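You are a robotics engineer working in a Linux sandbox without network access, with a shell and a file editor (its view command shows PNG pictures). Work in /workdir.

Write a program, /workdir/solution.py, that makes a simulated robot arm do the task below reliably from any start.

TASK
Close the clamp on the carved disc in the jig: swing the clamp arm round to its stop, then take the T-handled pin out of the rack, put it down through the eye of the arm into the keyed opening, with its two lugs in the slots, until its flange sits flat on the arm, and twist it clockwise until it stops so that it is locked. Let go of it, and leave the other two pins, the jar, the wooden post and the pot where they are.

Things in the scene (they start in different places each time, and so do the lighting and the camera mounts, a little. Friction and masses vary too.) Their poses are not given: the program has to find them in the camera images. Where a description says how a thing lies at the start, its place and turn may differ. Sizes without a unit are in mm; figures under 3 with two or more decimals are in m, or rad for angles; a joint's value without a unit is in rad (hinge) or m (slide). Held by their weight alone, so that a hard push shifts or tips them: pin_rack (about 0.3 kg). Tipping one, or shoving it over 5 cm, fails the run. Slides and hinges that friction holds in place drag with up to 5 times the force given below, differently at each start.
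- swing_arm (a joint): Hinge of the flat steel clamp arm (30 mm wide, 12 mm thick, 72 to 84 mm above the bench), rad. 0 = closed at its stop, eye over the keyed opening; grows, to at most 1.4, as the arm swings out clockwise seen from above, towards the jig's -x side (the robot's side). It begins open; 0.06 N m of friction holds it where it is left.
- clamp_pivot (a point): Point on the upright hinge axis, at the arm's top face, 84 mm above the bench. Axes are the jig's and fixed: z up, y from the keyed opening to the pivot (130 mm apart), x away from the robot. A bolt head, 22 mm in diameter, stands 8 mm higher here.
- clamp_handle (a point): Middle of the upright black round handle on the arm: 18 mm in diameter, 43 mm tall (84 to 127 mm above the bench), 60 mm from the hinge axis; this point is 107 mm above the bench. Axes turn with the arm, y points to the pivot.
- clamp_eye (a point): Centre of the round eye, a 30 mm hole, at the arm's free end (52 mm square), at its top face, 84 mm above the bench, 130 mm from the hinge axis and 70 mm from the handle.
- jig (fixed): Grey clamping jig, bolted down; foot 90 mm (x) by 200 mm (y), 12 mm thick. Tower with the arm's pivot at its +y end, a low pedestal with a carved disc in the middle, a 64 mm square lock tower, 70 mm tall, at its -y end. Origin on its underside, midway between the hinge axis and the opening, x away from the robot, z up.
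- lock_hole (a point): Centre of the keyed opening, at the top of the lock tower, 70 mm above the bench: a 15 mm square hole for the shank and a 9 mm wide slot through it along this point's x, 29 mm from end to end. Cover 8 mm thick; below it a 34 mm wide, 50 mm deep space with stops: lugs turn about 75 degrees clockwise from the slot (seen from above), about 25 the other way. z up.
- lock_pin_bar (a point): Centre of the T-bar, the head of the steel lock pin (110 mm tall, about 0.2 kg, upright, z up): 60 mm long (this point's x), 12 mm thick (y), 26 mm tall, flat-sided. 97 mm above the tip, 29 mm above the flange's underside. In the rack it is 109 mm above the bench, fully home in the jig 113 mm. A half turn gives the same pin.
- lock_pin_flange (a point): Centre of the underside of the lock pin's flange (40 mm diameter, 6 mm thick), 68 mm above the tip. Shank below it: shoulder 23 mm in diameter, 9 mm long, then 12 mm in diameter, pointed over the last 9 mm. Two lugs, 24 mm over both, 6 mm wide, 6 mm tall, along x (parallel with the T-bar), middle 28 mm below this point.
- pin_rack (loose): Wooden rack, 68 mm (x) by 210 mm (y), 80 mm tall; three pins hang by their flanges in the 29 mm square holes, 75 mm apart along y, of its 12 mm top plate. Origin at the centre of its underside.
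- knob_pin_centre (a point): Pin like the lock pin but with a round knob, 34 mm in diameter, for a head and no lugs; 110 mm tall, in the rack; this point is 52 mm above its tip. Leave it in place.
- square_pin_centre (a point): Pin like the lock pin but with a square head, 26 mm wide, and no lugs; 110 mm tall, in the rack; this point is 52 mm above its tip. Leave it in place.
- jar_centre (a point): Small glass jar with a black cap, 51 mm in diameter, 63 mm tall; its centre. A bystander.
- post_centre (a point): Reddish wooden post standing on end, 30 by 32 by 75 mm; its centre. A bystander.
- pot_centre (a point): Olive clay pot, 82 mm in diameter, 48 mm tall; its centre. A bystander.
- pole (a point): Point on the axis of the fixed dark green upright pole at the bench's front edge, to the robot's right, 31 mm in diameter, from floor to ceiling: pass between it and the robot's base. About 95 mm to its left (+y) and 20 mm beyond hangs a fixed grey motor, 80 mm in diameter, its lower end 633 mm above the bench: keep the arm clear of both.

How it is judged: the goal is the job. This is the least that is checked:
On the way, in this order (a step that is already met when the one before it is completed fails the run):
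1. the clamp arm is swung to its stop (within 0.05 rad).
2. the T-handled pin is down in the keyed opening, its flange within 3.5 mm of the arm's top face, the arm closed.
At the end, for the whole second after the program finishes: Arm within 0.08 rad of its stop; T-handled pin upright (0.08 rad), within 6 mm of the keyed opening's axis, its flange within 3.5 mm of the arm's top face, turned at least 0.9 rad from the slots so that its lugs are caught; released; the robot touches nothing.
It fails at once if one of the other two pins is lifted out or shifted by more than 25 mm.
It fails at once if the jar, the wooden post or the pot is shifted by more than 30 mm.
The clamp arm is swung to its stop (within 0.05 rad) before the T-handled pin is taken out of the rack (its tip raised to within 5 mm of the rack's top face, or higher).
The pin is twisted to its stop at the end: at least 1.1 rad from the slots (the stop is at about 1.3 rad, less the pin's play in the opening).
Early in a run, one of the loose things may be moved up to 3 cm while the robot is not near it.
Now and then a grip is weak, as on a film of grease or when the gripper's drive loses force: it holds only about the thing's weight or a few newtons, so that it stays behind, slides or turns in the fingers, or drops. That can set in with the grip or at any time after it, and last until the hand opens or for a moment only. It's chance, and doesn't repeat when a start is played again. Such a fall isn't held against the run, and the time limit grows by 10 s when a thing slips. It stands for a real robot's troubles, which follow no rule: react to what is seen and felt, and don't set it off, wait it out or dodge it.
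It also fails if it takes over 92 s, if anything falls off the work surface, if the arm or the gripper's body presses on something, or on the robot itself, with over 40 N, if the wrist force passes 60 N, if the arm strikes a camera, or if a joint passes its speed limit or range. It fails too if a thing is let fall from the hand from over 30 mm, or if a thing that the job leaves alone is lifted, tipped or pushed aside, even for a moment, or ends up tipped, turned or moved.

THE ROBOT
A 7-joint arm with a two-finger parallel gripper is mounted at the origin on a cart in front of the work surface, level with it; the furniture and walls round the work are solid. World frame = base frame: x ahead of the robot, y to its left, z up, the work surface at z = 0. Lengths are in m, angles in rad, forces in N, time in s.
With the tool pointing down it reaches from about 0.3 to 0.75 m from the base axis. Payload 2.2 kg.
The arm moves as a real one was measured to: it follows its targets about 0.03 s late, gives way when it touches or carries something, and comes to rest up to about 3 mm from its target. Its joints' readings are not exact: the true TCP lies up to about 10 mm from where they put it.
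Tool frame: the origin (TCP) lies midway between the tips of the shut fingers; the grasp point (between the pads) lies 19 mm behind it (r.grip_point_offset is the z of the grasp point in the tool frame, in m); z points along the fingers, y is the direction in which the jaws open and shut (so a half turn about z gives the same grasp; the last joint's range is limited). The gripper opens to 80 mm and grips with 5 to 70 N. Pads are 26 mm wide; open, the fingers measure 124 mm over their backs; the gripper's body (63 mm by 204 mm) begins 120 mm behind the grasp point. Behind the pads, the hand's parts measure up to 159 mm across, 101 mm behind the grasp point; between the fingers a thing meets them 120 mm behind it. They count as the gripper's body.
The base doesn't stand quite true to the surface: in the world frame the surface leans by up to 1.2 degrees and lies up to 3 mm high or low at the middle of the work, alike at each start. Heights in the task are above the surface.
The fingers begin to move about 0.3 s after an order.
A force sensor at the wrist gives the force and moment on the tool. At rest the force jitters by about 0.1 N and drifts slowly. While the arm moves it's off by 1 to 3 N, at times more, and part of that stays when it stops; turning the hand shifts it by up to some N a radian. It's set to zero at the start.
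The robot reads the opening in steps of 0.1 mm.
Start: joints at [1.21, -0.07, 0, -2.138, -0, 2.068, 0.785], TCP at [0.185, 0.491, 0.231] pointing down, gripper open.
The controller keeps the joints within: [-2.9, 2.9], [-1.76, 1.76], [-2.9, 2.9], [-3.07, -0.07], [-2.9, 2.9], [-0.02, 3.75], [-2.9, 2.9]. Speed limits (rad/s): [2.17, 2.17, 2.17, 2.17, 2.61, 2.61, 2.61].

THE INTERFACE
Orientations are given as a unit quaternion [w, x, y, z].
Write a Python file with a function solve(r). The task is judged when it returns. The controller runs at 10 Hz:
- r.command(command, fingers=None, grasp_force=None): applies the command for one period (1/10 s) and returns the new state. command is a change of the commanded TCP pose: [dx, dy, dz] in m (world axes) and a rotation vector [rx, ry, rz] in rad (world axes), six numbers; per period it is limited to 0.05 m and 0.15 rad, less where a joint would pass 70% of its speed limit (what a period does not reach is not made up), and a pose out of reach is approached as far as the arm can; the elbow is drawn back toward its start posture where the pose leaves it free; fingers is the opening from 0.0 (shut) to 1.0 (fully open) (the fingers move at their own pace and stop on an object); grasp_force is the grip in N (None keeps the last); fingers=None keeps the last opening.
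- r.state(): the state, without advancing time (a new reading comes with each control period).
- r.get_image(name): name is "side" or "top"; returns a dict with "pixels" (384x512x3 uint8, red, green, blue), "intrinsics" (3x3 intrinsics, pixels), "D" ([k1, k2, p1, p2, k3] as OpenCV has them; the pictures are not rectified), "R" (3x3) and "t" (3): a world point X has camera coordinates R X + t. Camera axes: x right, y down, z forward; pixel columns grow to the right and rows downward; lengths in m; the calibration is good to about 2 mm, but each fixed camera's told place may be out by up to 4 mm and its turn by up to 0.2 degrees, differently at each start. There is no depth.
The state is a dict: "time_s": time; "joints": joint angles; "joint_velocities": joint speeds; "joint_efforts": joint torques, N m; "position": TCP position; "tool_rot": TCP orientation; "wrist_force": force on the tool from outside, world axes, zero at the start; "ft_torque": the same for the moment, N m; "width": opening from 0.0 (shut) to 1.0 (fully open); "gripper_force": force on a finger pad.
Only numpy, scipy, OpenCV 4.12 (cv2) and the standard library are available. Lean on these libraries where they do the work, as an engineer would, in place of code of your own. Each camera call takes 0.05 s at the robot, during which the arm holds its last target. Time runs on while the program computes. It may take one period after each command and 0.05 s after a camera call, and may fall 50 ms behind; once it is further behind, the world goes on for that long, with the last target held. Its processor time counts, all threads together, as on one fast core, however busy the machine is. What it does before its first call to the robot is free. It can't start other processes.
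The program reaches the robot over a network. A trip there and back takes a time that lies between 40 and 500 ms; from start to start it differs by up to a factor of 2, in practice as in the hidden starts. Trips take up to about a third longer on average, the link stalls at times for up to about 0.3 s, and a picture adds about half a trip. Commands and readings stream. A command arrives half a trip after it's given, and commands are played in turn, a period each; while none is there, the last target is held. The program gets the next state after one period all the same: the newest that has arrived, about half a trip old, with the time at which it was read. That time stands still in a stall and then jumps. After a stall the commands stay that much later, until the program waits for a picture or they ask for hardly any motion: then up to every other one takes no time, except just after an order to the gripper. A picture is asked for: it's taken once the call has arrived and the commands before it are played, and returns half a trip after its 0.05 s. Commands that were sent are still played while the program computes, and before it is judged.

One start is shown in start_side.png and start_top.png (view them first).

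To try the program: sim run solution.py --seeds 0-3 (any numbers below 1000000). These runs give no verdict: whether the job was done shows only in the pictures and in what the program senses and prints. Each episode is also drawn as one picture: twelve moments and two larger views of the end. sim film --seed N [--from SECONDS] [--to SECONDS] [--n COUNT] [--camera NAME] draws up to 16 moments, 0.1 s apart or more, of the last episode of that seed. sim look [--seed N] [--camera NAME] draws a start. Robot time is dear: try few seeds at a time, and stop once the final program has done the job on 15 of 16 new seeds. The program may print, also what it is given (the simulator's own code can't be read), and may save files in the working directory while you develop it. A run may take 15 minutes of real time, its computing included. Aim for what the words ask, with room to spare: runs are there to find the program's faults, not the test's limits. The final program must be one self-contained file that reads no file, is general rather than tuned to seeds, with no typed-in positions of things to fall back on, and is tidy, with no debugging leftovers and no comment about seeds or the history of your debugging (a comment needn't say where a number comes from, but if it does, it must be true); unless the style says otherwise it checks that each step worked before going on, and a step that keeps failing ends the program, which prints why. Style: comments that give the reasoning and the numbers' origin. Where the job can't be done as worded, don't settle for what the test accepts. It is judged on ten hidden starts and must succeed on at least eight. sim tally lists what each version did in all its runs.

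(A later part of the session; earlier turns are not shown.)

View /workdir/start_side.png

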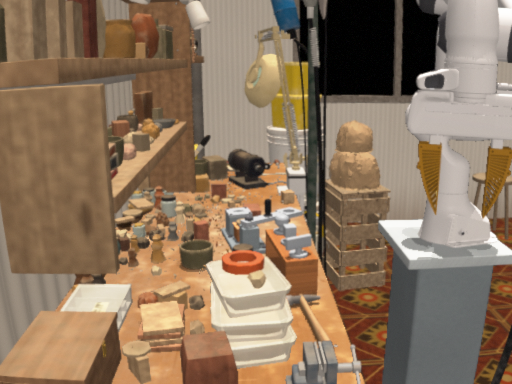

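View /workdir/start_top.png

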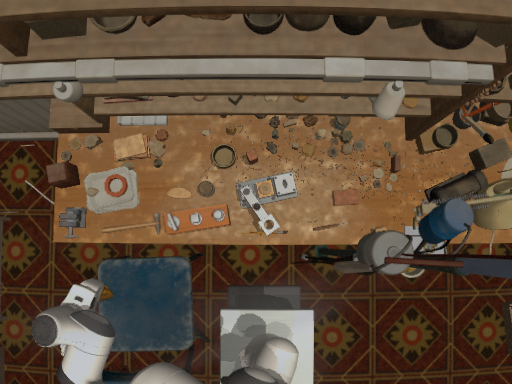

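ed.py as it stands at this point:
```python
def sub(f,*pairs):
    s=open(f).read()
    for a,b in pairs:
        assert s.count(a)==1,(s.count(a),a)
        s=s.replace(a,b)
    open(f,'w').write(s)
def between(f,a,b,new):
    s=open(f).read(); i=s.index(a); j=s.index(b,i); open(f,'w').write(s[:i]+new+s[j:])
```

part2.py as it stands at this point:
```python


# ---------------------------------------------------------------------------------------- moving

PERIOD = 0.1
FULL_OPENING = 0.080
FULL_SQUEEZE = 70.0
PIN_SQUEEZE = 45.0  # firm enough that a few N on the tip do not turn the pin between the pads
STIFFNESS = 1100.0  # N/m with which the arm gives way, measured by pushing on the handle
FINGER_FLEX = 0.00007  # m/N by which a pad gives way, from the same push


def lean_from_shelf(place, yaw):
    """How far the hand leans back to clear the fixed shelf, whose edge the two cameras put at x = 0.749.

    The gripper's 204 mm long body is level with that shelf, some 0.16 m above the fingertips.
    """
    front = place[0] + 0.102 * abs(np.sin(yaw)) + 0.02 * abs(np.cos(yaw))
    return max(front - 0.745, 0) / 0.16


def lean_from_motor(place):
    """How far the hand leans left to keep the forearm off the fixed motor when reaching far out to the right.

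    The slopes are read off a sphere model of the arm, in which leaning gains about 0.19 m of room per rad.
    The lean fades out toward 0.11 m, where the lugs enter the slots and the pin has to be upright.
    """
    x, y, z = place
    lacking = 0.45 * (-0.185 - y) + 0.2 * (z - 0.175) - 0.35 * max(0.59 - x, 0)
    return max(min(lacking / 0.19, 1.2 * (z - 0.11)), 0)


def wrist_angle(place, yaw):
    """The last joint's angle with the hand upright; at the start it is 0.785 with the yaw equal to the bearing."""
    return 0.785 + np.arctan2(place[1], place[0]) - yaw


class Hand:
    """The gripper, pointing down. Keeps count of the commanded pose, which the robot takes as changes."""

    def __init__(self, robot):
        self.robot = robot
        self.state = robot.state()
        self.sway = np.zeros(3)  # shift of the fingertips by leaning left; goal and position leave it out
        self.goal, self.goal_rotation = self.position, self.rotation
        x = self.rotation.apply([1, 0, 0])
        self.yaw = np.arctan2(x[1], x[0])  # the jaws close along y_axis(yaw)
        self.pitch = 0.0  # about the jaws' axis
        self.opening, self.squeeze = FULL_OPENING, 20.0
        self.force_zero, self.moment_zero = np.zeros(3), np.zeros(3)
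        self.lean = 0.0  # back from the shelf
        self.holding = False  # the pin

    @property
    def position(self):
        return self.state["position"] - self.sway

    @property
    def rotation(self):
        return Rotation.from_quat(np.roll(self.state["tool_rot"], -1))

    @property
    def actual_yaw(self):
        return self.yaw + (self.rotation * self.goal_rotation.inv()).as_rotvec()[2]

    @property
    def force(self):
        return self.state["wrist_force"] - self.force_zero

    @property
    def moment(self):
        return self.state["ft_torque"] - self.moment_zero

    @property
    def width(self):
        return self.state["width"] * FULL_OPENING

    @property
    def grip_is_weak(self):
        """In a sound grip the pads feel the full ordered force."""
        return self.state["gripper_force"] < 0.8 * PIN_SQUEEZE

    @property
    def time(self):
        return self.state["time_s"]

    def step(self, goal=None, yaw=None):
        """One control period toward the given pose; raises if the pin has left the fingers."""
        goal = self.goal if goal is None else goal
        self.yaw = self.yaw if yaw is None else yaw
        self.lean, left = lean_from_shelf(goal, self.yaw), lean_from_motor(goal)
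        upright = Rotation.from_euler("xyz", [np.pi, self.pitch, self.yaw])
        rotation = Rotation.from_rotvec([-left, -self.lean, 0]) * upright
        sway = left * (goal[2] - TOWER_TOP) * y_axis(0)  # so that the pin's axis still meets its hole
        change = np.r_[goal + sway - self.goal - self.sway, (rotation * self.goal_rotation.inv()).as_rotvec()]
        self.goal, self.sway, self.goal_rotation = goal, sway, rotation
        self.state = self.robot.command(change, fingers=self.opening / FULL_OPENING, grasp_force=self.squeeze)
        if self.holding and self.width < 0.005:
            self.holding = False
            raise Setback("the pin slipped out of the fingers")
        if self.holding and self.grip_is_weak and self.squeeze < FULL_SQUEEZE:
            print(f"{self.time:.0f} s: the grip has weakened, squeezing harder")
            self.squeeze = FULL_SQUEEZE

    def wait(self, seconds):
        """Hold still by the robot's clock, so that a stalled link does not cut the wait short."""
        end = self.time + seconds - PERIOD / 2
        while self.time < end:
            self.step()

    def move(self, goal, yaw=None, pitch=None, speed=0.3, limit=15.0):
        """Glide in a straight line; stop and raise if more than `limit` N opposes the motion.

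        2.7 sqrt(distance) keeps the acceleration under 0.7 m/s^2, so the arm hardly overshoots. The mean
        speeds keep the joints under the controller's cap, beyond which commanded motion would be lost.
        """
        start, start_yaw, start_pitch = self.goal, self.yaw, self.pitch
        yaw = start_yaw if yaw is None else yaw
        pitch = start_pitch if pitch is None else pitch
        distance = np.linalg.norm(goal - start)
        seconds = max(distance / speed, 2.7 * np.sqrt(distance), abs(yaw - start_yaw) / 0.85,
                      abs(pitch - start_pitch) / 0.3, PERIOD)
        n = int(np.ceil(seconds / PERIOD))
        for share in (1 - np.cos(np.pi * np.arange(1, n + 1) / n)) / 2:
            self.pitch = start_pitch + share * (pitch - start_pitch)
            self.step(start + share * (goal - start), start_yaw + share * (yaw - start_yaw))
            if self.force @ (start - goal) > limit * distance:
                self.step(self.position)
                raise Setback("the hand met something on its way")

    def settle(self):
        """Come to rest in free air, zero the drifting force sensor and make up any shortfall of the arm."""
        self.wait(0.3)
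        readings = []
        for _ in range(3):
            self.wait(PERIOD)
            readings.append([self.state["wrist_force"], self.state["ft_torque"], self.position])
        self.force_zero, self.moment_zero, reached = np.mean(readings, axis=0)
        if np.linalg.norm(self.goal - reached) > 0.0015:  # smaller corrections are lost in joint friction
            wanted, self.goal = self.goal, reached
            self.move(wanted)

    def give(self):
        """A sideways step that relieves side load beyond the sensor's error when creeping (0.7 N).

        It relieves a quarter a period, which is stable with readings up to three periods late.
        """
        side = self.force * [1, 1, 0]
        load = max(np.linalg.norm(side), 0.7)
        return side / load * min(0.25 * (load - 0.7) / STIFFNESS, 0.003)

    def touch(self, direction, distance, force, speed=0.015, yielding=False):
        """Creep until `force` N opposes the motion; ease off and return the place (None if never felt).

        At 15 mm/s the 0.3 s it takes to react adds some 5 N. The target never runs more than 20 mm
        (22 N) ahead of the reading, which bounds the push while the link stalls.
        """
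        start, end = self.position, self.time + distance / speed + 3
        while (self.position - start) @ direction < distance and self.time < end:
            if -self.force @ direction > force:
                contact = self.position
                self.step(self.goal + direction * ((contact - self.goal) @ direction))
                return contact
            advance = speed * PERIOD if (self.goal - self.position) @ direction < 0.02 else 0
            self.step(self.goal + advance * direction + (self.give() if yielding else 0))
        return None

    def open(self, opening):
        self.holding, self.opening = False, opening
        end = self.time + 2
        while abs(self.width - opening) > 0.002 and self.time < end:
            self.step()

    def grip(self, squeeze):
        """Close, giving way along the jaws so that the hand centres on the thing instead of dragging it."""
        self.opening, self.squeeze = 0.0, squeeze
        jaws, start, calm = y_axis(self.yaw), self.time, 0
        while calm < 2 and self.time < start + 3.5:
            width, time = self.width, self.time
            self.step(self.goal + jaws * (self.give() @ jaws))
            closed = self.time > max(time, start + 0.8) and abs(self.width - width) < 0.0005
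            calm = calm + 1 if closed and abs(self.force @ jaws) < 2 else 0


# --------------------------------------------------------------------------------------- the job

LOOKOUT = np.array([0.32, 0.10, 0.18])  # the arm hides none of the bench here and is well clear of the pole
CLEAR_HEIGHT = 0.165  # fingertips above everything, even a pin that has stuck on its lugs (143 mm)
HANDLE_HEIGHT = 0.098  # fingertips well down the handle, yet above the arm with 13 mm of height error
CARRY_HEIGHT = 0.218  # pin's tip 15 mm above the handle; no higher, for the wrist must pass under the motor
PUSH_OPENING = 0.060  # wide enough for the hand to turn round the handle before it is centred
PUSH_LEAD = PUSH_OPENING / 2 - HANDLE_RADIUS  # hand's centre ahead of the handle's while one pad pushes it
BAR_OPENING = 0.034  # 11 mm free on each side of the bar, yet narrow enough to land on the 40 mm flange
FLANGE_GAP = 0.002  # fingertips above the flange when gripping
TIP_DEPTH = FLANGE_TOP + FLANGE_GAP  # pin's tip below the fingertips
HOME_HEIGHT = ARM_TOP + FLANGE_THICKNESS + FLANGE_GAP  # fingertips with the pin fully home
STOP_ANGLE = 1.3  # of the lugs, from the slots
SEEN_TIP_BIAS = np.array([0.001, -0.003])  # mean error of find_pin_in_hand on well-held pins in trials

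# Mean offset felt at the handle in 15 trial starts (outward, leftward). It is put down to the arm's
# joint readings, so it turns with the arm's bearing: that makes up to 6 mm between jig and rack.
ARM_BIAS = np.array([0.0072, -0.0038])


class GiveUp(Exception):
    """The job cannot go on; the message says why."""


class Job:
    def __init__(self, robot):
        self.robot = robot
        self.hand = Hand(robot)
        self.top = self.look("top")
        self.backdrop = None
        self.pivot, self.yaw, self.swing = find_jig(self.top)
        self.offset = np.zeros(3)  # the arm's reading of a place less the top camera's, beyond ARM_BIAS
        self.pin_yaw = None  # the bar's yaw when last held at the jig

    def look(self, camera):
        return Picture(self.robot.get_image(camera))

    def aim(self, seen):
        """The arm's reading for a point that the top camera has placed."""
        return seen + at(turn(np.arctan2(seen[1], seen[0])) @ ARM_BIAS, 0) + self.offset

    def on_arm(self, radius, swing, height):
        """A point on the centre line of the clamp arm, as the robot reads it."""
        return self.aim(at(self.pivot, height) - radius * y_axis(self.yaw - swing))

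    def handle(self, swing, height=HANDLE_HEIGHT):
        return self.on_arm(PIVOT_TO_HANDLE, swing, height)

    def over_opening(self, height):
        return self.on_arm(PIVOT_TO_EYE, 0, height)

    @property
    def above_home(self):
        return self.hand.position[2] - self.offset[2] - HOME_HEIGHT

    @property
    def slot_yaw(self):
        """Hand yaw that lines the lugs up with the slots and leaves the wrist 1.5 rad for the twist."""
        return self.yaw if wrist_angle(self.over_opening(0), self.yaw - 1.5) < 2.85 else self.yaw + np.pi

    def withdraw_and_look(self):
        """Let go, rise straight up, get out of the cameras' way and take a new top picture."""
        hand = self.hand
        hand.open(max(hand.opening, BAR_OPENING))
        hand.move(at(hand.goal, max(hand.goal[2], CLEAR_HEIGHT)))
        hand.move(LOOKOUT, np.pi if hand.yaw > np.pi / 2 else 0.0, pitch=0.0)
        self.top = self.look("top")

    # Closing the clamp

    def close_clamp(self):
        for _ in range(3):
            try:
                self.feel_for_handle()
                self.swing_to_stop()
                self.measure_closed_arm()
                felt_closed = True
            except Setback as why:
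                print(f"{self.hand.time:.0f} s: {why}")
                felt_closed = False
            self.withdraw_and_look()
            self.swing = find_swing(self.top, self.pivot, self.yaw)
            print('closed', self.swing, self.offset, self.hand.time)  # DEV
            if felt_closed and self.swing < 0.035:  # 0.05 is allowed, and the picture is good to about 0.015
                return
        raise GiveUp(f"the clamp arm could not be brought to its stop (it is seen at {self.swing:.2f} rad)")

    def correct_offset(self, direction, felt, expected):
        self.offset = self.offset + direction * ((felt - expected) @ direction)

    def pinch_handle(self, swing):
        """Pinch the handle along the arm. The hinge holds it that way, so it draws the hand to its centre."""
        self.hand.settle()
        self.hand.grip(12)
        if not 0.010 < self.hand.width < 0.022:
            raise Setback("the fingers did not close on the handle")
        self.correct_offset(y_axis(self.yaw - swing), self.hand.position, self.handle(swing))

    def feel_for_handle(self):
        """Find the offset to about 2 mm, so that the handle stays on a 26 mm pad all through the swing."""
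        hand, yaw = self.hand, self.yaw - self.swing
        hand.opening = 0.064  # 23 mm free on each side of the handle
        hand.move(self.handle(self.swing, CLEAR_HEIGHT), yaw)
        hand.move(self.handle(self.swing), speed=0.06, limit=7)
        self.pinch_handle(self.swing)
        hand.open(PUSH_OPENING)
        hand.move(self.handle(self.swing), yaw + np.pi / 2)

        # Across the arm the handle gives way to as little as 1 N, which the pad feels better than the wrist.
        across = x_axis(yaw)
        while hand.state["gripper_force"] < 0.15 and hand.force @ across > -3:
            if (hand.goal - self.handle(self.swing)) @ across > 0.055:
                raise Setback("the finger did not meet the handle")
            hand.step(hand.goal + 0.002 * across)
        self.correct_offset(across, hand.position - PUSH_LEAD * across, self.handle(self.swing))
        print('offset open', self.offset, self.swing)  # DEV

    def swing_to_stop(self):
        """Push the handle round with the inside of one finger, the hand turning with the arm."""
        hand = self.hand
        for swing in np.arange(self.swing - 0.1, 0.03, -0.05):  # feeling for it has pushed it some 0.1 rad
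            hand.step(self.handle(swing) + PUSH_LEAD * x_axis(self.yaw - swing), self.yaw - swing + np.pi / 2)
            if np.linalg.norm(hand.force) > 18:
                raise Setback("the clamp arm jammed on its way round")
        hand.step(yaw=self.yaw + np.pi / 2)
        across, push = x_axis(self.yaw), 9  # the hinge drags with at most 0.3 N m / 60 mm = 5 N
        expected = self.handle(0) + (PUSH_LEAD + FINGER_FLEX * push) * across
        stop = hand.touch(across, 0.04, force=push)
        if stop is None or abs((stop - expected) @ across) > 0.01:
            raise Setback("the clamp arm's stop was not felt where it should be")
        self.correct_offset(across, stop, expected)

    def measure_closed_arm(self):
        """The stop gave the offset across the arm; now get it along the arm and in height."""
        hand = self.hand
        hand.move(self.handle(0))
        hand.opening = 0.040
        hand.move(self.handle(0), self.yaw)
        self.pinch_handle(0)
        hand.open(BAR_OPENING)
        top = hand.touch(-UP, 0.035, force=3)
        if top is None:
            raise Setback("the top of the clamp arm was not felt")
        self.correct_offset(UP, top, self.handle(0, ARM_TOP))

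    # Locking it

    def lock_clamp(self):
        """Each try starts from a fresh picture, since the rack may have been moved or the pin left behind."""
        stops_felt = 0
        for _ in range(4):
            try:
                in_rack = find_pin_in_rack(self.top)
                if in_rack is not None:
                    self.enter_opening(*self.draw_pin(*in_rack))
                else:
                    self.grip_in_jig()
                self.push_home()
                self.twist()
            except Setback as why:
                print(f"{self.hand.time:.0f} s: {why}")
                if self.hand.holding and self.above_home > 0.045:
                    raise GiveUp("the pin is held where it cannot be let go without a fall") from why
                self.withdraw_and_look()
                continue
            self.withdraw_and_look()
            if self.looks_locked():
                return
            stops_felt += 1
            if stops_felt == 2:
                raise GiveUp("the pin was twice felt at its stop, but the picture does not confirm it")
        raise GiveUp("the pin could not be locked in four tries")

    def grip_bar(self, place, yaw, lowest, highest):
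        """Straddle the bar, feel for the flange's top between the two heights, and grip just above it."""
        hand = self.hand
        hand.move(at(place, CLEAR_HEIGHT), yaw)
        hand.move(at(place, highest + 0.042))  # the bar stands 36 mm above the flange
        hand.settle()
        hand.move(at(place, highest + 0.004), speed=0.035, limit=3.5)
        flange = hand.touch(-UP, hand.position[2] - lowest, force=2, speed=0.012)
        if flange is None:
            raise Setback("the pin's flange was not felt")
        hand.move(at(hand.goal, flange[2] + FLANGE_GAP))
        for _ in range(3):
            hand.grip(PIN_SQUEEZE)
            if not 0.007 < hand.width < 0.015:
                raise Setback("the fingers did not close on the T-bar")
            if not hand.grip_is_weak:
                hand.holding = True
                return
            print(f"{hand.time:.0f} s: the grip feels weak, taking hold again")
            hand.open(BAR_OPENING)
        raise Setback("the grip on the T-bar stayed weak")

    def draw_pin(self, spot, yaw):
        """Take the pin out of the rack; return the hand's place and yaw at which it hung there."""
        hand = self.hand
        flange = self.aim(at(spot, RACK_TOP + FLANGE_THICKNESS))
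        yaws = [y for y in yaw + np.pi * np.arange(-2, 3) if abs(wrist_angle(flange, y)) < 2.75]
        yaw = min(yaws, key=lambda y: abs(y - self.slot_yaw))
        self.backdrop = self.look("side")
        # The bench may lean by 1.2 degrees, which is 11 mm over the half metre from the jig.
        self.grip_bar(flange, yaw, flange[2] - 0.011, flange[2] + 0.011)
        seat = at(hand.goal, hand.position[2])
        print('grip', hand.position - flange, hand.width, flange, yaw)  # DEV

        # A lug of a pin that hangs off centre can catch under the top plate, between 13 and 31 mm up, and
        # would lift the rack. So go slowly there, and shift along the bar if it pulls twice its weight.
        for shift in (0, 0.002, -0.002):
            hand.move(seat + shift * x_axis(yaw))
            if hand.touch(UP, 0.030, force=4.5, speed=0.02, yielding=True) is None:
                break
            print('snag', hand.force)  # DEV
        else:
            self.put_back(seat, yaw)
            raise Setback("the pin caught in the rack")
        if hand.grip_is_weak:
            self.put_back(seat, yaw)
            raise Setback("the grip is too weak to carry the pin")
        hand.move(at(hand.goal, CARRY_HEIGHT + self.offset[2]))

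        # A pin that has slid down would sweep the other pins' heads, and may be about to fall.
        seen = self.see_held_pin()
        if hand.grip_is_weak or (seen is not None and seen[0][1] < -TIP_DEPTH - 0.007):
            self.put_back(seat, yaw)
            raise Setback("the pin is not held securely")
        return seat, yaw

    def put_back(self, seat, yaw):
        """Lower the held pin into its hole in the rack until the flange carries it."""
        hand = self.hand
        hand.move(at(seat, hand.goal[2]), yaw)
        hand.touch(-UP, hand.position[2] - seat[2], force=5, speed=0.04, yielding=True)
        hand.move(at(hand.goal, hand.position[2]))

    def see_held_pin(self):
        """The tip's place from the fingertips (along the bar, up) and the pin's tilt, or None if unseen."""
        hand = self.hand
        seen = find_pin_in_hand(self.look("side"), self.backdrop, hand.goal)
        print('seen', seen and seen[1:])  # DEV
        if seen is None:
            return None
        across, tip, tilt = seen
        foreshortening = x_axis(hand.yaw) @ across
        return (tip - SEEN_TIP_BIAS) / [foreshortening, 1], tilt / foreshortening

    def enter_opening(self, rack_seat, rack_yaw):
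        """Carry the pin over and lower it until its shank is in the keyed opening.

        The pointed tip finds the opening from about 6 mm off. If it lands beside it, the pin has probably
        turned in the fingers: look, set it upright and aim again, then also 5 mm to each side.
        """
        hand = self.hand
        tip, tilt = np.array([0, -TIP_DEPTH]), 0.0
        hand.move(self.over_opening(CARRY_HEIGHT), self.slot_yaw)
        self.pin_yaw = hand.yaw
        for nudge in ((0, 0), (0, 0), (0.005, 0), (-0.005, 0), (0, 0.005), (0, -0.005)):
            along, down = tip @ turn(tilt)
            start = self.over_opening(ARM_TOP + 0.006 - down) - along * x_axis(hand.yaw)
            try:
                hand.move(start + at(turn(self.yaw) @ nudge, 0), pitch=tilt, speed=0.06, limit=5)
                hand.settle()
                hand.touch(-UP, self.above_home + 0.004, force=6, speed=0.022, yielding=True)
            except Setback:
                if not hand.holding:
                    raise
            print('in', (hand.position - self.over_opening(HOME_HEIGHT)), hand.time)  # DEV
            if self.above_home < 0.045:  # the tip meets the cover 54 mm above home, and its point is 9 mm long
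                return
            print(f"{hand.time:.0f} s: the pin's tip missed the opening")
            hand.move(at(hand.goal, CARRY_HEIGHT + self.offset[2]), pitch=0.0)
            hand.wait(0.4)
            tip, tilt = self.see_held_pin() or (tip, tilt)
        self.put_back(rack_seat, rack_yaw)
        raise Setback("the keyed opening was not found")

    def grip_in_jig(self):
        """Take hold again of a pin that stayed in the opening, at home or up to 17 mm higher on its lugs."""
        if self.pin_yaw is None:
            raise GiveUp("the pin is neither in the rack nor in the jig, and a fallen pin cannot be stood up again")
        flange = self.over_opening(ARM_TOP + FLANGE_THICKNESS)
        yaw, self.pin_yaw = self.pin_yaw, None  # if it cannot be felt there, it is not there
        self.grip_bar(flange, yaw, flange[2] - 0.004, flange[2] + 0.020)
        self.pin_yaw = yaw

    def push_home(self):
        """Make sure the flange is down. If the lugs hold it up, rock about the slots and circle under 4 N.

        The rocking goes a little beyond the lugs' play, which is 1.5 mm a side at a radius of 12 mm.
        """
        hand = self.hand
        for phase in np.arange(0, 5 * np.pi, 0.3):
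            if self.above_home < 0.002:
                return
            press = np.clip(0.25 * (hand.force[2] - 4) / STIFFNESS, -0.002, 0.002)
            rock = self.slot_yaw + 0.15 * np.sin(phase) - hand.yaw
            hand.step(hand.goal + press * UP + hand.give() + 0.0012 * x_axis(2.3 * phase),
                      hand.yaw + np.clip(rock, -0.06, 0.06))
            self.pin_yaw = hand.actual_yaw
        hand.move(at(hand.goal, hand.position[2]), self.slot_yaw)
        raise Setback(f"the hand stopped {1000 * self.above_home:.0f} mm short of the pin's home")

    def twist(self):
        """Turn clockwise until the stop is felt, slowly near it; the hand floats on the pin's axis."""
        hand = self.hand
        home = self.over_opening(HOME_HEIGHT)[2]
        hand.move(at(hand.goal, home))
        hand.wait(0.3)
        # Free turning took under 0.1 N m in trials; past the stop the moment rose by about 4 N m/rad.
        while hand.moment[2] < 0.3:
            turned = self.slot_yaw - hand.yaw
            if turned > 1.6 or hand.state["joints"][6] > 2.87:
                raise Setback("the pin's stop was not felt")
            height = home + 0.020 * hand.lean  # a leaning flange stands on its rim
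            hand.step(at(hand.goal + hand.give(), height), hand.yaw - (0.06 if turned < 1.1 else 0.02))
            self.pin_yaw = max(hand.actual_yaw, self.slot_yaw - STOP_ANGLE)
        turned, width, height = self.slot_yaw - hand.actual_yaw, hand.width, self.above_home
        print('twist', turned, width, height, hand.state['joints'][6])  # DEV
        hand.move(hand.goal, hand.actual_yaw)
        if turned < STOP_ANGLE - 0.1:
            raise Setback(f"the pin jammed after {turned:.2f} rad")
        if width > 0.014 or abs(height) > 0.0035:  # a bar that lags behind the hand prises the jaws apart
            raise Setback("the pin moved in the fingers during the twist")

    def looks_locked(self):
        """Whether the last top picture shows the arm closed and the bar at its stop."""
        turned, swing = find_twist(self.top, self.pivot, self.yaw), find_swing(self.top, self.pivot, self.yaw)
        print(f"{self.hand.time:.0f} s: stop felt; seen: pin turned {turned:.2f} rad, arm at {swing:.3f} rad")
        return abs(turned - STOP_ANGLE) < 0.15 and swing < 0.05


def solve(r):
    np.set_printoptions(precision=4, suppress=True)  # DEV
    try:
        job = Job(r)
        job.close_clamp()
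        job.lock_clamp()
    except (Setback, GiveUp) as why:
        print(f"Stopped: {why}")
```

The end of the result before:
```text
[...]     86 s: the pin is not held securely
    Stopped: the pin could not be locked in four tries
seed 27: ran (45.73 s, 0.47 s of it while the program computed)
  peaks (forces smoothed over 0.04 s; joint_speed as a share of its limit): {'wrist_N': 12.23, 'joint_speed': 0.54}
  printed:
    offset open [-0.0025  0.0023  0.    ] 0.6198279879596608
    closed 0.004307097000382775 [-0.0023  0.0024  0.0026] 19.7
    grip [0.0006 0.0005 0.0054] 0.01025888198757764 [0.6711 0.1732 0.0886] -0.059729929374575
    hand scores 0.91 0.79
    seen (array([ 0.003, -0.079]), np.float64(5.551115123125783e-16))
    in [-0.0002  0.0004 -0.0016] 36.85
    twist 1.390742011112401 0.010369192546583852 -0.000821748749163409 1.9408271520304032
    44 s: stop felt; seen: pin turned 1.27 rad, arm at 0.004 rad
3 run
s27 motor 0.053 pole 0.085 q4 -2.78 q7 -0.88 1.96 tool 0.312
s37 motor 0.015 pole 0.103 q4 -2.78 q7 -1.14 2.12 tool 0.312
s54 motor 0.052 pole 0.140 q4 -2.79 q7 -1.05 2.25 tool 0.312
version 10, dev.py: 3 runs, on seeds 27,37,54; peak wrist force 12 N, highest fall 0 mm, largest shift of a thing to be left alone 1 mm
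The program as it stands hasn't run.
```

```bash
cd /workdir; python3 - <<'E'
import pickle,numpy as np
log,_=pickle.load(open('data/s37.pkl','rb'))
for w,c,f,g,s in log:
    v=abs(s['joint_velocities'])/[2.17,2.17,2.17,2.17,2.61,2.61,2.61]
    if v[:6].max()>.42 or abs(c[3])>.012: print('%.1f'%s['time_s'],w[-25:],v.argmax(),v.max().round(2),c.round(3),s['position'].round(3))
E
```

```text
32.7 _clamp/enter_opening/move 6 0.56 [ 0.002 -0.017  0.    -0.032  0.001  0.075] [ 0.573 -0.143  0.22 ]
32.8 _clamp/enter_opening/move 6 0.4 [ 0.001 -0.01   0.    -0.04   0.003  0.056] [ 0.575 -0.171  0.22 ]
32.9 _clamp/enter_opening/move 6 0.18 [ 0.001 -0.006  0.    -0.025  0.003  0.034] [ 0.576 -0.187  0.22 ]
43.7 mp/withdraw_and_look/move 5 0.11 [-0.     0.001  0.013 -0.014  0.     0.   ] [ 0.582 -0.217  0.119]
44.2 mp/withdraw_and_look/move 5 0.01 [-0.006  0.005  0.     0.027  0.001  0.028] [ 0.581 -0.212  0.167]
```

```bash
cd /workdir; python3 - <<'E'
from ed import *
sub('part2.py',
("""        seconds = max(distance / speed, 2.7 * np.sqrt(distance), abs(yaw - start_yaw) / 0.85,
                      abs(pitch - start_pitch) / 0.3, PERIOD)
        n = int(np.ceil(seconds / PERIOD))""","""        angle = max(abs(yaw - start_yaw), abs(wrist_angle(goal, yaw) - wrist_angle(start, start_yaw)))
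        seconds = max(distance / speed, 2.7 * np.sqrt(distance), angle / 0.85, abs(pitch - start_pitch) / 0.3)
        n = max(int(np.ceil(seconds / PERIOD)), 1)"""),
("""        if np.linalg.norm(self.goal - reached) > 0.0015:  # smaller corrections are lost in joint friction
            wanted, self.goal = self.goal, reached
""","""        twist_error = (self.rotation * self.goal_rotation.inv()).magnitude()
        if np.linalg.norm(self.goal - reached) > 0.0015 or twist_error > 0.02:  # less is lost in joint friction
            wanted, self.goal, self.goal_rotation = self.goal, reached, self.rotation
"""),
("""        hand.move(at(hand.goal, CARRY_HEIGHT + self.offset[2]))

        # A pin that has slid down would sweep the other pins' heads, and may be about to fall.
        seen = self.see_held_pin()
""","""        hand.move(at(hand.goal, CARRY_HEIGHT + self.offset[2]), self.slot_yaw)

        # A pin that has slid down would sweep the other pins' heads, and may be about to fall. The picture
        # alone sends it back only once, so that a misleading view cannot hold up the job.
        seen = None if self.was_put_back else self.see_held_pin()
"""),
("""            self.put_back(seat, yaw)
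            raise Setback("the pin is not held securely")""","""            self.was_put_back = True
            self.put_back(seat, yaw)
            raise Setback("the pin is not held securely")"""),
("last held at the jig\n","last held at the jig\n        self.was_put_back = False\n"),
("""        foreshortening = x_axis(hand.yaw) @ across
""","""        foreshortening = x_axis(hand.yaw) @ across
        if abs(foreshortening) < 0.7:  # seen edge on, the fingers taper to nothing and their tips are misplaced
            return None
"""),
("""        hand.move(at(seat, hand.goal[2]), yaw)
        hand.touch""","""        hand.move(at(seat, hand.goal[2]))
        hand.touch"""),
("def put_back(self, seat, yaw)","def put_back(self, seat)"),
("return the hand's place and yaw at which it hung there","return the hand's place when it hung there"),
("        return seat, yaw\n","        return seat\n"),
("self.enter_opening(*self.draw_pin","self.enter_opening(self.draw_pin"),
("(self, rack_seat, rack_yaw)","(self, rack_seat)"),("(rack_seat, rack_yaw)","(rack_seat)"))
s=open('part2.py').read().replace("self.put_back(seat, yaw)","self.put_back(seat)").replace("twist_error","turn_error"); open('part2.py','w').write(s)
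E
cat part1.py part2.py | grep -v '# DEV' > solution.py; sed -n '/------ moving/,$p' solution.py; awk 'length>118' solution.py; sim run solution.py --seeds 54,28
```

```text
# ---------------------------------------------------------------------------------------- moving

PERIOD = 0.1
FULL_OPENING = 0.080
FULL_SQUEEZE = 70.0
PIN_SQUEEZE = 45.0  # firm enough that a few N on the tip do not turn the pin between the pads
STIFFNESS = 1100.0  # N/m with which the arm gives way, measured by pushing on the handle
FINGER_FLEX = 0.00007  # m/N by which a pad gives way, from the same push


def lean_from_shelf(place, yaw):
    """How far the hand leans back to clear the fixed shelf, whose edge the two cameras put at x = 0.749.

    The gripper's 204 mm long body is level with that shelf, some 0.16 m above the fingertips.
    """
    front = place[0] + 0.102 * abs(np.sin(yaw)) + 0.02 * abs(np.cos(yaw))
    return max(front - 0.745, 0) / 0.16


def lean_from_motor(place):
    """How far the hand leans left to keep the forearm off the fixed motor when reaching far out to the right.

    The slopes are read off a sphere model of the arm, in which leaning gains about 0.19 m of room per rad.
    The lean fades out toward 0.11 m, where the lugs enter the slots and the pin has to be upright.
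    """
    x, y, z = place
    lacking = 0.45 * (-0.185 - y) + 0.2 * (z - 0.175) - 0.35 * max(0.59 - x, 0)
    return max(min(lacking / 0.19, 1.2 * (z - 0.11)), 0)


def wrist_angle(place, yaw):
    """The last joint's angle with the hand upright; at the start it is 0.785 with the yaw equal to the bearing."""
    return 0.785 + np.arctan2(place[1], place[0]) - yaw


class Hand:
    """The gripper, pointing down. Keeps count of the commanded pose, which the robot takes as changes."""

    def __init__(self, robot):
        self.robot = robot
        self.state = robot.state()
        self.sway = np.zeros(3)  # shift of the fingertips by leaning left; goal and position leave it out
        self.goal, self.goal_rotation = self.position, self.rotation
        x = self.rotation.apply([1, 0, 0])
        self.yaw = np.arctan2(x[1], x[0])  # the jaws close along y_axis(yaw)
        self.pitch = 0.0  # about the jaws' axis
        self.opening, self.squeeze = FULL_OPENING, 20.0
        self.force_zero, self.moment_zero = np.zeros(3), np.zeros(3)
        self.lean = 0.0  # back from the shelf
        self.holding = False  # the pin

    @property
    def position(self):
        return self.state["position"] - self.sway

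    @property
    def rotation(self):
        return Rotation.from_quat(np.roll(self.state["tool_rot"], -1))

    @property
    def actual_yaw(self):
        return self.yaw + (self.rotation * self.goal_rotation.inv()).as_rotvec()[2]

    @property
    def force(self):
        return self.state["wrist_force"] - self.force_zero

    @property
    def moment(self):
        return self.state["ft_torque"] - self.moment_zero

    @property
    def width(self):
        return self.state["width"] * FULL_OPENING

    @property
    def grip_is_weak(self):
        """In a sound grip the pads feel the full ordered force."""
        return self.state["gripper_force"] < 0.8 * PIN_SQUEEZE

    @property
    def time(self):
        return self.state["time_s"]

    def step(self, goal=None, yaw=None):
        """One control period toward the given pose; raises if the pin has left the fingers."""
        goal = self.goal if goal is None else goal
        self.yaw = self.yaw if yaw is None else yaw
        self.lean, left = lean_from_shelf(goal, self.yaw), lean_from_motor(goal)
        upright = Rotation.from_euler("xyz", [np.pi, self.pitch, self.yaw])
        rotation = Rotation.from_rotvec([-left, -self.lean, 0]) * upright
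        sway = left * (goal[2] - TOWER_TOP) * y_axis(0)  # so that the pin's axis still meets its hole
        change = np.r_[goal + sway - self.goal - self.sway, (rotation * self.goal_rotation.inv()).as_rotvec()]
        self.goal, self.sway, self.goal_rotation = goal, sway, rotation
        self.state = self.robot.command(change, fingers=self.opening / FULL_OPENING, grasp_force=self.squeeze)
        if self.holding and self.width < 0.005:
            self.holding = False
            raise Setback("the pin slipped out of the fingers")
        if self.holding and self.grip_is_weak and self.squeeze < FULL_SQUEEZE:
            print(f"{self.time:.0f} s: the grip has weakened, squeezing harder")
            self.squeeze = FULL_SQUEEZE

    def wait(self, seconds):
        """Hold still by the robot's clock, so that a stalled link does not cut the wait short."""
        end = self.time + seconds - PERIOD / 2
        while self.time < end:
            self.step()

    def move(self, goal, yaw=None, pitch=None, speed=0.3, limit=15.0):
        """Glide in a straight line; stop and raise if more than `limit` N opposes the motion.

        2.7 sqrt(distance) keeps the acceleration under 0.7 m/s^2, so the arm hardly overshoots. The mean
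        speeds keep the joints under the controller's cap, beyond which commanded motion would be lost.
        """
        start, start_yaw, start_pitch = self.goal, self.yaw, self.pitch
        yaw = start_yaw if yaw is None else yaw
        pitch = start_pitch if pitch is None else pitch
        distance = np.linalg.norm(goal - start)
        angle = max(abs(yaw - start_yaw), abs(wrist_angle(goal, yaw) - wrist_angle(start, start_yaw)))
        seconds = max(distance / speed, 2.7 * np.sqrt(distance), angle / 0.85, abs(pitch - start_pitch) / 0.3)
        n = max(int(np.ceil(seconds / PERIOD)), 1)
        for share in (1 - np.cos(np.pi * np.arange(1, n + 1) / n)) / 2:
            self.pitch = start_pitch + share * (pitch - start_pitch)
            self.step(start + share * (goal - start), start_yaw + share * (yaw - start_yaw))
            if self.force @ (start - goal) > limit * distance:
                self.step(self.position)
                raise Setback("the hand met something on its way")

    def settle(self):
        """Come to rest in free air, zero the drifting force sensor and make up any shortfall of the arm."""
        self.wait(0.3)
        readings = []
        for _ in range(3):
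            self.wait(PERIOD)
            readings.append([self.state["wrist_force"], self.state["ft_torque"], self.position])
        self.force_zero, self.moment_zero, reached = np.mean(readings, axis=0)
        turn_error = (self.rotation * self.goal_rotation.inv()).magnitude()
        if np.linalg.norm(self.goal - reached) > 0.0015 or turn_error > 0.02:  # less is lost in joint friction
            wanted, self.goal, self.goal_rotation = self.goal, reached, self.rotation
            self.move(wanted)

    def give(self):
        """A sideways step that relieves side load beyond the sensor's error when creeping (0.7 N).

        It relieves a quarter a period, which is stable with readings up to three periods late.
        """
        side = self.force * [1, 1, 0]
        load = max(np.linalg.norm(side), 0.7)
        return side / load * min(0.25 * (load - 0.7) / STIFFNESS, 0.003)

    def touch(self, direction, distance, force, speed=0.015, yielding=False):
        """Creep until `force` N opposes the motion; ease off and return the place (None if never felt).

        At 15 mm/s the 0.3 s it takes to react adds some 5 N. The target never runs more than 20 mm
        (22 N) ahead of the reading, which bounds the push while the link stalls.
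        """
        start, end = self.position, self.time + distance / speed + 3
        while (self.position - start) @ direction < distance and self.time < end:
            if -self.force @ direction > force:
                contact = self.position
                self.step(self.goal + direction * ((contact - self.goal) @ direction))
                return contact
            advance = speed * PERIOD if (self.goal - self.position) @ direction < 0.02 else 0
            self.step(self.goal + advance * direction + (self.give() if yielding else 0))
        return None

    def open(self, opening):
        self.holding, self.opening = False, opening
        end = self.time + 2
        while abs(self.width - opening) > 0.002 and self.time < end:
            self.step()

    def grip(self, squeeze):
        """Close, giving way along the jaws so that the hand centres on the thing instead of dragging it."""
        self.opening, self.squeeze = 0.0, squeeze
        jaws, start, calm = y_axis(self.yaw), self.time, 0
        while calm < 2 and self.time < start + 3.5:
            width, time = self.width, self.time
            self.step(self.goal + jaws * (self.give() @ jaws))
            closed = self.time > max(time, start + 0.8) and abs(self.width - width) < 0.0005
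            calm = calm + 1 if closed and abs(self.force @ jaws) < 2 else 0


# --------------------------------------------------------------------------------------- the job

LOOKOUT = np.array([0.32, 0.10, 0.18])  # the arm hides none of the bench here and is well clear of the pole
CLEAR_HEIGHT = 0.165  # fingertips above everything, even a pin that has stuck on its lugs (143 mm)
HANDLE_HEIGHT = 0.098  # fingertips well down the handle, yet above the arm with 13 mm of height error
CARRY_HEIGHT = 0.218  # pin's tip 15 mm above the handle; no higher, for the wrist must pass under the motor
PUSH_OPENING = 0.060  # wide enough for the hand to turn round the handle before it is centred
PUSH_LEAD = PUSH_OPENING / 2 - HANDLE_RADIUS  # hand's centre ahead of the handle's while one pad pushes it
BAR_OPENING = 0.034  # 11 mm free on each side of the bar, yet narrow enough to land on the 40 mm flange
FLANGE_GAP = 0.002  # fingertips above the flange when gripping
TIP_DEPTH = FLANGE_TOP + FLANGE_GAP  # pin's tip below the fingertips
HOME_HEIGHT = ARM_TOP + FLANGE_THICKNESS + FLANGE_GAP  # fingertips with the pin fully home
STOP_ANGLE = 1.3  # of the lugs, from the slots
SEEN_TIP_BIAS = np.array([0.001, -0.003])  # mean error of find_pin_in_hand on well-held pins in trials

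# Mean offset felt at the handle in 15 trial starts (outward, leftward). It is put down to the arm's
# joint readings, so it turns with the arm's bearing: that makes up to 6 mm between jig and rack.
ARM_BIAS = np.array([0.0072, -0.0038])


class GiveUp(Exception):
    """The job cannot go on; the message says why."""


class Job:
    def __init__(self, robot):
        self.robot = robot
        self.hand = Hand(robot)
        self.top = self.look("top")
        self.backdrop = None
        self.pivot, self.yaw, self.swing = find_jig(self.top)
        self.offset = np.zeros(3)  # the arm's reading of a place less the top camera's, beyond ARM_BIAS
        self.pin_yaw = None  # the bar's yaw when last held at the jig
        self.was_put_back = False

    def look(self, camera):
        return Picture(self.robot.get_image(camera))

    def aim(self, seen):
        """The arm's reading for a point that the top camera has placed."""
        return seen + at(turn(np.arctan2(seen[1], seen[0])) @ ARM_BIAS, 0) + self.offset

    def on_arm(self, radius, swing, height):
        """A point on the centre line of the clamp arm, as the robot reads it."""
        return self.aim(at(self.pivot, height) - radius * y_axis(self.yaw - swing))

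    def handle(self, swing, height=HANDLE_HEIGHT):
        return self.on_arm(PIVOT_TO_HANDLE, swing, height)

    def over_opening(self, height):
        return self.on_arm(PIVOT_TO_EYE, 0, height)

    @property
    def above_home(self):
        return self.hand.position[2] - self.offset[2] - HOME_HEIGHT

    @property
    def slot_yaw(self):
        """Hand yaw that lines the lugs up with the slots and leaves the wrist 1.5 rad for the twist."""
        return self.yaw if wrist_angle(self.over_opening(0), self.yaw - 1.5) < 2.85 else self.yaw + np.pi

    def withdraw_and_look(self):
        """Let go, rise straight up, get out of the cameras' way and take a new top picture."""
        hand = self.hand
        hand.open(max(hand.opening, BAR_OPENING))
        hand.move(at(hand.goal, max(hand.goal[2], CLEAR_HEIGHT)))
        hand.move(LOOKOUT, np.pi if hand.yaw > np.pi / 2 else 0.0, pitch=0.0)
        self.top = self.look("top")

    # Closing the clamp

    def close_clamp(self):
        for _ in range(3):
            try:
                self.feel_for_handle()
                self.swing_to_stop()
                self.measure_closed_arm()
                felt_closed = True
            except Setback as why:
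                print(f"{self.hand.time:.0f} s: {why}")
                felt_closed = False
            self.withdraw_and_look()
            self.swing = find_swing(self.top, self.pivot, self.yaw)
            if felt_closed and self.swing < 0.035:  # 0.05 is allowed, and the picture is good to about 0.015
                return
        raise GiveUp(f"the clamp arm could not be brought to its stop (it is seen at {self.swing:.2f} rad)")

    def correct_offset(self, direction, felt, expected):
        self.offset = self.offset + direction * ((felt - expected) @ direction)

    def pinch_handle(self, swing):
        """Pinch the handle along the arm. The hinge holds it that way, so it draws the hand to its centre."""
        self.hand.settle()
        self.hand.grip(12)
        if not 0.010 < self.hand.width < 0.022:
            raise Setback("the fingers did not close on the handle")
        self.correct_offset(y_axis(self.yaw - swing), self.hand.position, self.handle(swing))

    def feel_for_handle(self):
        """Find the offset to about 2 mm, so that the handle stays on a 26 mm pad all through the swing."""
        hand, yaw = self.hand, self.yaw - self.swing
        hand.opening = 0.064  # 23 mm free on each side of the handle
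        hand.move(self.handle(self.swing, CLEAR_HEIGHT), yaw)
        hand.move(self.handle(self.swing), speed=0.06, limit=7)
        self.pinch_handle(self.swing)
        hand.open(PUSH_OPENING)
        hand.move(self.handle(self.swing), yaw + np.pi / 2)

        # Across the arm the handle gives way to as little as 1 N, which the pad feels better than the wrist.
        across = x_axis(yaw)
        while hand.state["gripper_force"] < 0.15 and hand.force @ across > -3:
            if (hand.goal - self.handle(self.swing)) @ across > 0.055:
                raise Setback("the finger did not meet the handle")
            hand.step(hand.goal + 0.002 * across)
        self.correct_offset(across, hand.position - PUSH_LEAD * across, self.handle(self.swing))

    def swing_to_stop(self):
        """Push the handle round with the inside of one finger, the hand turning with the arm."""
        hand = self.hand
        for swing in np.arange(self.swing - 0.1, 0.03, -0.05):  # feeling for it has pushed it some 0.1 rad
            hand.step(self.handle(swing) + PUSH_LEAD * x_axis(self.yaw - swing), self.yaw - swing + np.pi / 2)
            if np.linalg.norm(hand.force) > 18:
                raise Setback("the clamp arm jammed on its way round")
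        hand.step(yaw=self.yaw + np.pi / 2)
        across, push = x_axis(self.yaw), 9  # the hinge drags with at most 0.3 N m / 60 mm = 5 N
        expected = self.handle(0) + (PUSH_LEAD + FINGER_FLEX * push) * across
        stop = hand.touch(across, 0.04, force=push)
        if stop is None or abs((stop - expected) @ across) > 0.01:
            raise Setback("the clamp arm's stop was not felt where it should be")
        self.correct_offset(across, stop, expected)

    def measure_closed_arm(self):
        """The stop gave the offset across the arm; now get it along the arm and in height."""
        hand = self.hand
        hand.move(self.handle(0))
        hand.opening = 0.040
        hand.move(self.handle(0), self.yaw)
        self.pinch_handle(0)
        hand.open(BAR_OPENING)
        top = hand.touch(-UP, 0.035, force=3)
        if top is None:
            raise Setback("the top of the clamp arm was not felt")
        self.correct_offset(UP, top, self.handle(0, ARM_TOP))

    # Locking it

    def lock_clamp(self):
        """Each try starts from a fresh picture, since the rack may have been moved or the pin left behind."""
        stops_felt = 0
        for _ in range(4):
            try:
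                in_rack = find_pin_in_rack(self.top)
                if in_rack is not None:
                    self.enter_opening(self.draw_pin(*in_rack))
                else:
                    self.grip_in_jig()
                self.push_home()
                self.twist()
            except Setback as why:
                print(f"{self.hand.time:.0f} s: {why}")
                if self.hand.holding and self.above_home > 0.045:
                    raise GiveUp("the pin is held where it cannot be let go without a fall") from why
                self.withdraw_and_look()
                continue
            self.withdraw_and_look()
            if self.looks_locked():
                return
            stops_felt += 1
            if stops_felt == 2:
                raise GiveUp("the pin was twice felt at its stop, but the picture does not confirm it")
        raise GiveUp("the pin could not be locked in four tries")

    def grip_bar(self, place, yaw, lowest, highest):
        """Straddle the bar, feel for the flange's top between the two heights, and grip just above it."""
        hand = self.hand
        hand.move(at(place, CLEAR_HEIGHT), yaw)
        hand.move(at(place, highest + 0.042))  # the bar stands 36 mm above the flange
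        hand.settle()
        hand.move(at(place, highest + 0.004), speed=0.035, limit=3.5)
        flange = hand.touch(-UP, hand.position[2] - lowest, force=2, speed=0.012)
        if flange is None:
            raise Setback("the pin's flange was not felt")
        hand.move(at(hand.goal, flange[2] + FLANGE_GAP))
        for _ in range(3):
            hand.grip(PIN_SQUEEZE)
            if not 0.007 < hand.width < 0.015:
                raise Setback("the fingers did not close on the T-bar")
            if not hand.grip_is_weak:
                hand.holding = True
                return
            print(f"{hand.time:.0f} s: the grip feels weak, taking hold again")
            hand.open(BAR_OPENING)
        raise Setback("the grip on the T-bar stayed weak")

    def draw_pin(self, spot, yaw):
        """Take the pin out of the rack; return the hand's place when it hung there."""
        hand = self.hand
        flange = self.aim(at(spot, RACK_TOP + FLANGE_THICKNESS))
        yaws = [y for y in yaw + np.pi * np.arange(-2, 3) if abs(wrist_angle(flange, y)) < 2.75]
        yaw = min(yaws, key=lambda y: abs(y - self.slot_yaw))
        self.backdrop = self.look("side")
        # The bench may lean by 1.2 degrees, which is 11 mm over the half metre from the jig.
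        self.grip_bar(flange, yaw, flange[2] - 0.011, flange[2] + 0.011)
        seat = at(hand.goal, hand.position[2])

        # A lug of a pin that hangs off centre can catch under the top plate, between 13 and 31 mm up, and
        # would lift the rack. So go slowly there, and shift along the bar if it pulls twice its weight.
        for shift in (0, 0.002, -0.002):
            hand.move(seat + shift * x_axis(yaw))
            if hand.touch(UP, 0.030, force=4.5, speed=0.02, yielding=True) is None:
                break
        else:
            self.put_back(seat)
            raise Setback("the pin caught in the rack")
        if hand.grip_is_weak:
            self.put_back(seat)
            raise Setback("the grip is too weak to carry the pin")
        hand.move(at(hand.goal, CARRY_HEIGHT + self.offset[2]), self.slot_yaw)

        # A pin that has slid down would sweep the other pins' heads, and may be about to fall. The picture
        # alone sends it back only once, so that a misleading view cannot hold up the job.
        seen = None if self.was_put_back else self.see_held_pin()
        if hand.grip_is_weak or (seen is not None and seen[0][1] < -TIP_DEPTH - 0.007):
            self.was_put_back = True
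            self.put_back(seat)
            raise Setback("the pin is not held securely")
        return seat

    def put_back(self, seat):
        """Lower the held pin into its hole in the rack until the flange carries it."""
        hand = self.hand
        hand.move(at(seat, hand.goal[2]))
        hand.touch(-UP, hand.position[2] - seat[2], force=5, speed=0.04, yielding=True)
        hand.move(at(hand.goal, hand.position[2]))

    def see_held_pin(self):
        """The tip's place from the fingertips (along the bar, up) and the pin's tilt, or None if unseen."""
        hand = self.hand
        seen = find_pin_in_hand(self.look("side"), self.backdrop, hand.goal)
        if seen is None:
            return None
        across, tip, tilt = seen
        foreshortening = x_axis(hand.yaw) @ across
        if abs(foreshortening) < 0.7:  # seen edge on, the fingers taper to nothing and their tips are misplaced
            return None
        return (tip - SEEN_TIP_BIAS) / [foreshortening, 1], tilt / foreshortening

    def enter_opening(self, rack_seat):
        """Carry the pin over and lower it until its shank is in the keyed opening.

        The pointed tip finds the opening from about 6 mm off. If it lands beside it, the pin has probably
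        turned in the fingers: look, set it upright and aim again, then also 5 mm to each side.
        """
        hand = self.hand
        tip, tilt = np.array([0, -TIP_DEPTH]), 0.0
        hand.move(self.over_opening(CARRY_HEIGHT), self.slot_yaw)
        self.pin_yaw = hand.yaw
        for nudge in ((0, 0), (0, 0), (0.005, 0), (-0.005, 0), (0, 0.005), (0, -0.005)):
            along, down = tip @ turn(tilt)
            start = self.over_opening(ARM_TOP + 0.006 - down) - along * x_axis(hand.yaw)
            try:
                hand.move(start + at(turn(self.yaw) @ nudge, 0), pitch=tilt, speed=0.06, limit=5)
                hand.settle()
                hand.touch(-UP, self.above_home + 0.004, force=6, speed=0.022, yielding=True)
            except Setback:
                if not hand.holding:
                    raise
            if self.above_home < 0.045:  # the tip meets the cover 54 mm above home, and its point is 9 mm long
                return
            print(f"{hand.time:.0f} s: the pin's tip missed the opening")
            hand.move(at(hand.goal, CARRY_HEIGHT + self.offset[2]), pitch=0.0)
            hand.wait(0.4)
            tip, tilt = self.see_held_pin() or (tip, tilt)
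        self.put_back(rack_seat)
        raise Setback("the keyed opening was not found")

    def grip_in_jig(self):
        """Take hold again of a pin that stayed in the opening, at home or up to 17 mm higher on its lugs."""
        if self.pin_yaw is None:
            raise GiveUp("the pin is neither in the rack nor in the jig, and a fallen pin cannot be stood up again")
        flange = self.over_opening(ARM_TOP + FLANGE_THICKNESS)
        yaw, self.pin_yaw = self.pin_yaw, None  # if it cannot be felt there, it is not there
        self.grip_bar(flange, yaw, flange[2] - 0.004, flange[2] + 0.020)
        self.pin_yaw = yaw

    def push_home(self):
        """Make sure the flange is down. If the lugs hold it up, rock about the slots and circle under 4 N.

        The rocking goes a little beyond the lugs' play, which is 1.5 mm a side at a radius of 12 mm.
        """
        hand = self.hand
        for phase in np.arange(0, 5 * np.pi, 0.3):
            if self.above_home < 0.002:
                return
            press = np.clip(0.25 * (hand.force[2] - 4) / STIFFNESS, -0.002, 0.002)
            rock = self.slot_yaw + 0.15 * np.sin(phase) - hand.yaw
            hand.step(hand.goal + press * UP + hand.give() + 0.0012 * x_axis(2.3 * phase),
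                      hand.yaw + np.clip(rock, -0.06, 0.06))
            self.pin_yaw = hand.actual_yaw
        hand.move(at(hand.goal, hand.position[2]), self.slot_yaw)
        raise Setback(f"the hand stopped {1000 * self.above_home:.0f} mm short of the pin's home")

    def twist(self):
        """Turn clockwise until the stop is felt, slowly near it; the hand floats on the pin's axis."""
        hand = self.hand
        home = self.over_opening(HOME_HEIGHT)[2]
        hand.move(at(hand.goal, home))
        hand.wait(0.3)
        # Free turning took under 0.1 N m in trials; past the stop the moment rose by about 4 N m/rad.
        while hand.moment[2] < 0.3:
            turned = self.slot_yaw - hand.yaw
            if turned > 1.6 or hand.state["joints"][6] > 2.87:
                raise Setback("the pin's stop was not felt")
            height = home + 0.020 * hand.lean  # a leaning flange stands on its rim
            hand.step(at(hand.goal + hand.give(), height), hand.yaw - (0.06 if turned < 1.1 else 0.02))
            self.pin_yaw = max(hand.actual_yaw, self.slot_yaw - STOP_ANGLE)
        turned, width, height = self.slot_yaw - hand.actual_yaw, hand.width, self.above_home
        hand.move(hand.goal, hand.actual_yaw)
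        if turned < STOP_ANGLE - 0.1:
            raise Setback(f"the pin jammed after {turned:.2f} rad")
        if width > 0.014 or abs(height) > 0.0035:  # a bar that lags behind the hand prises the jaws apart
            raise Setback("the pin moved in the fingers during the twist")

    def looks_locked(self):
        """Whether the last top picture shows the arm closed and the bar at its stop."""
        turned, swing = find_twist(self.top, self.pivot, self.yaw), find_swing(self.top, self.pivot, self.yaw)
        print(f"{self.hand.time:.0f} s: stop felt; seen: pin turned {turned:.2f} rad, arm at {swing:.3f} rad")
        return abs(turned - STOP_ANGLE) < 0.15 and swing < 0.05


def solve(r):
    try:
        job = Job(r)
        job.close_clamp()
        job.lock_clamp()
    except (Setback, GiveUp) as why:
        print(f"Stopped: {why}")
seed 54: ran (47.09 s, 0.28 s of it while the program computed)
  peaks (forces smoothed over 0.04 s; joint_speed as a share of its limit): {'wrist_N': 12.02, 'joint_speed': 0.56}
  printed:
    45 s: stop felt; seen: pin turned 1.27 rad, arm at 0.005 rad
seed 28: ran (50.34 s, 0.33 s of it while the program computed)
  peaks (forces smoothed over 0.04 s; joint_speed as a share of its limit): {'wrist_N': 12.7, 'joint_speed': 0.53}
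  printed:
    49 s: stop felt; seen: pin turned 1.29 rad, arm at 0.013 rad
seed 28 drawn, picture: /workdir/pics/film_28_28.png
seed 54 drawn, picture: /workdir/pics/film_28_54.png
2 run
```

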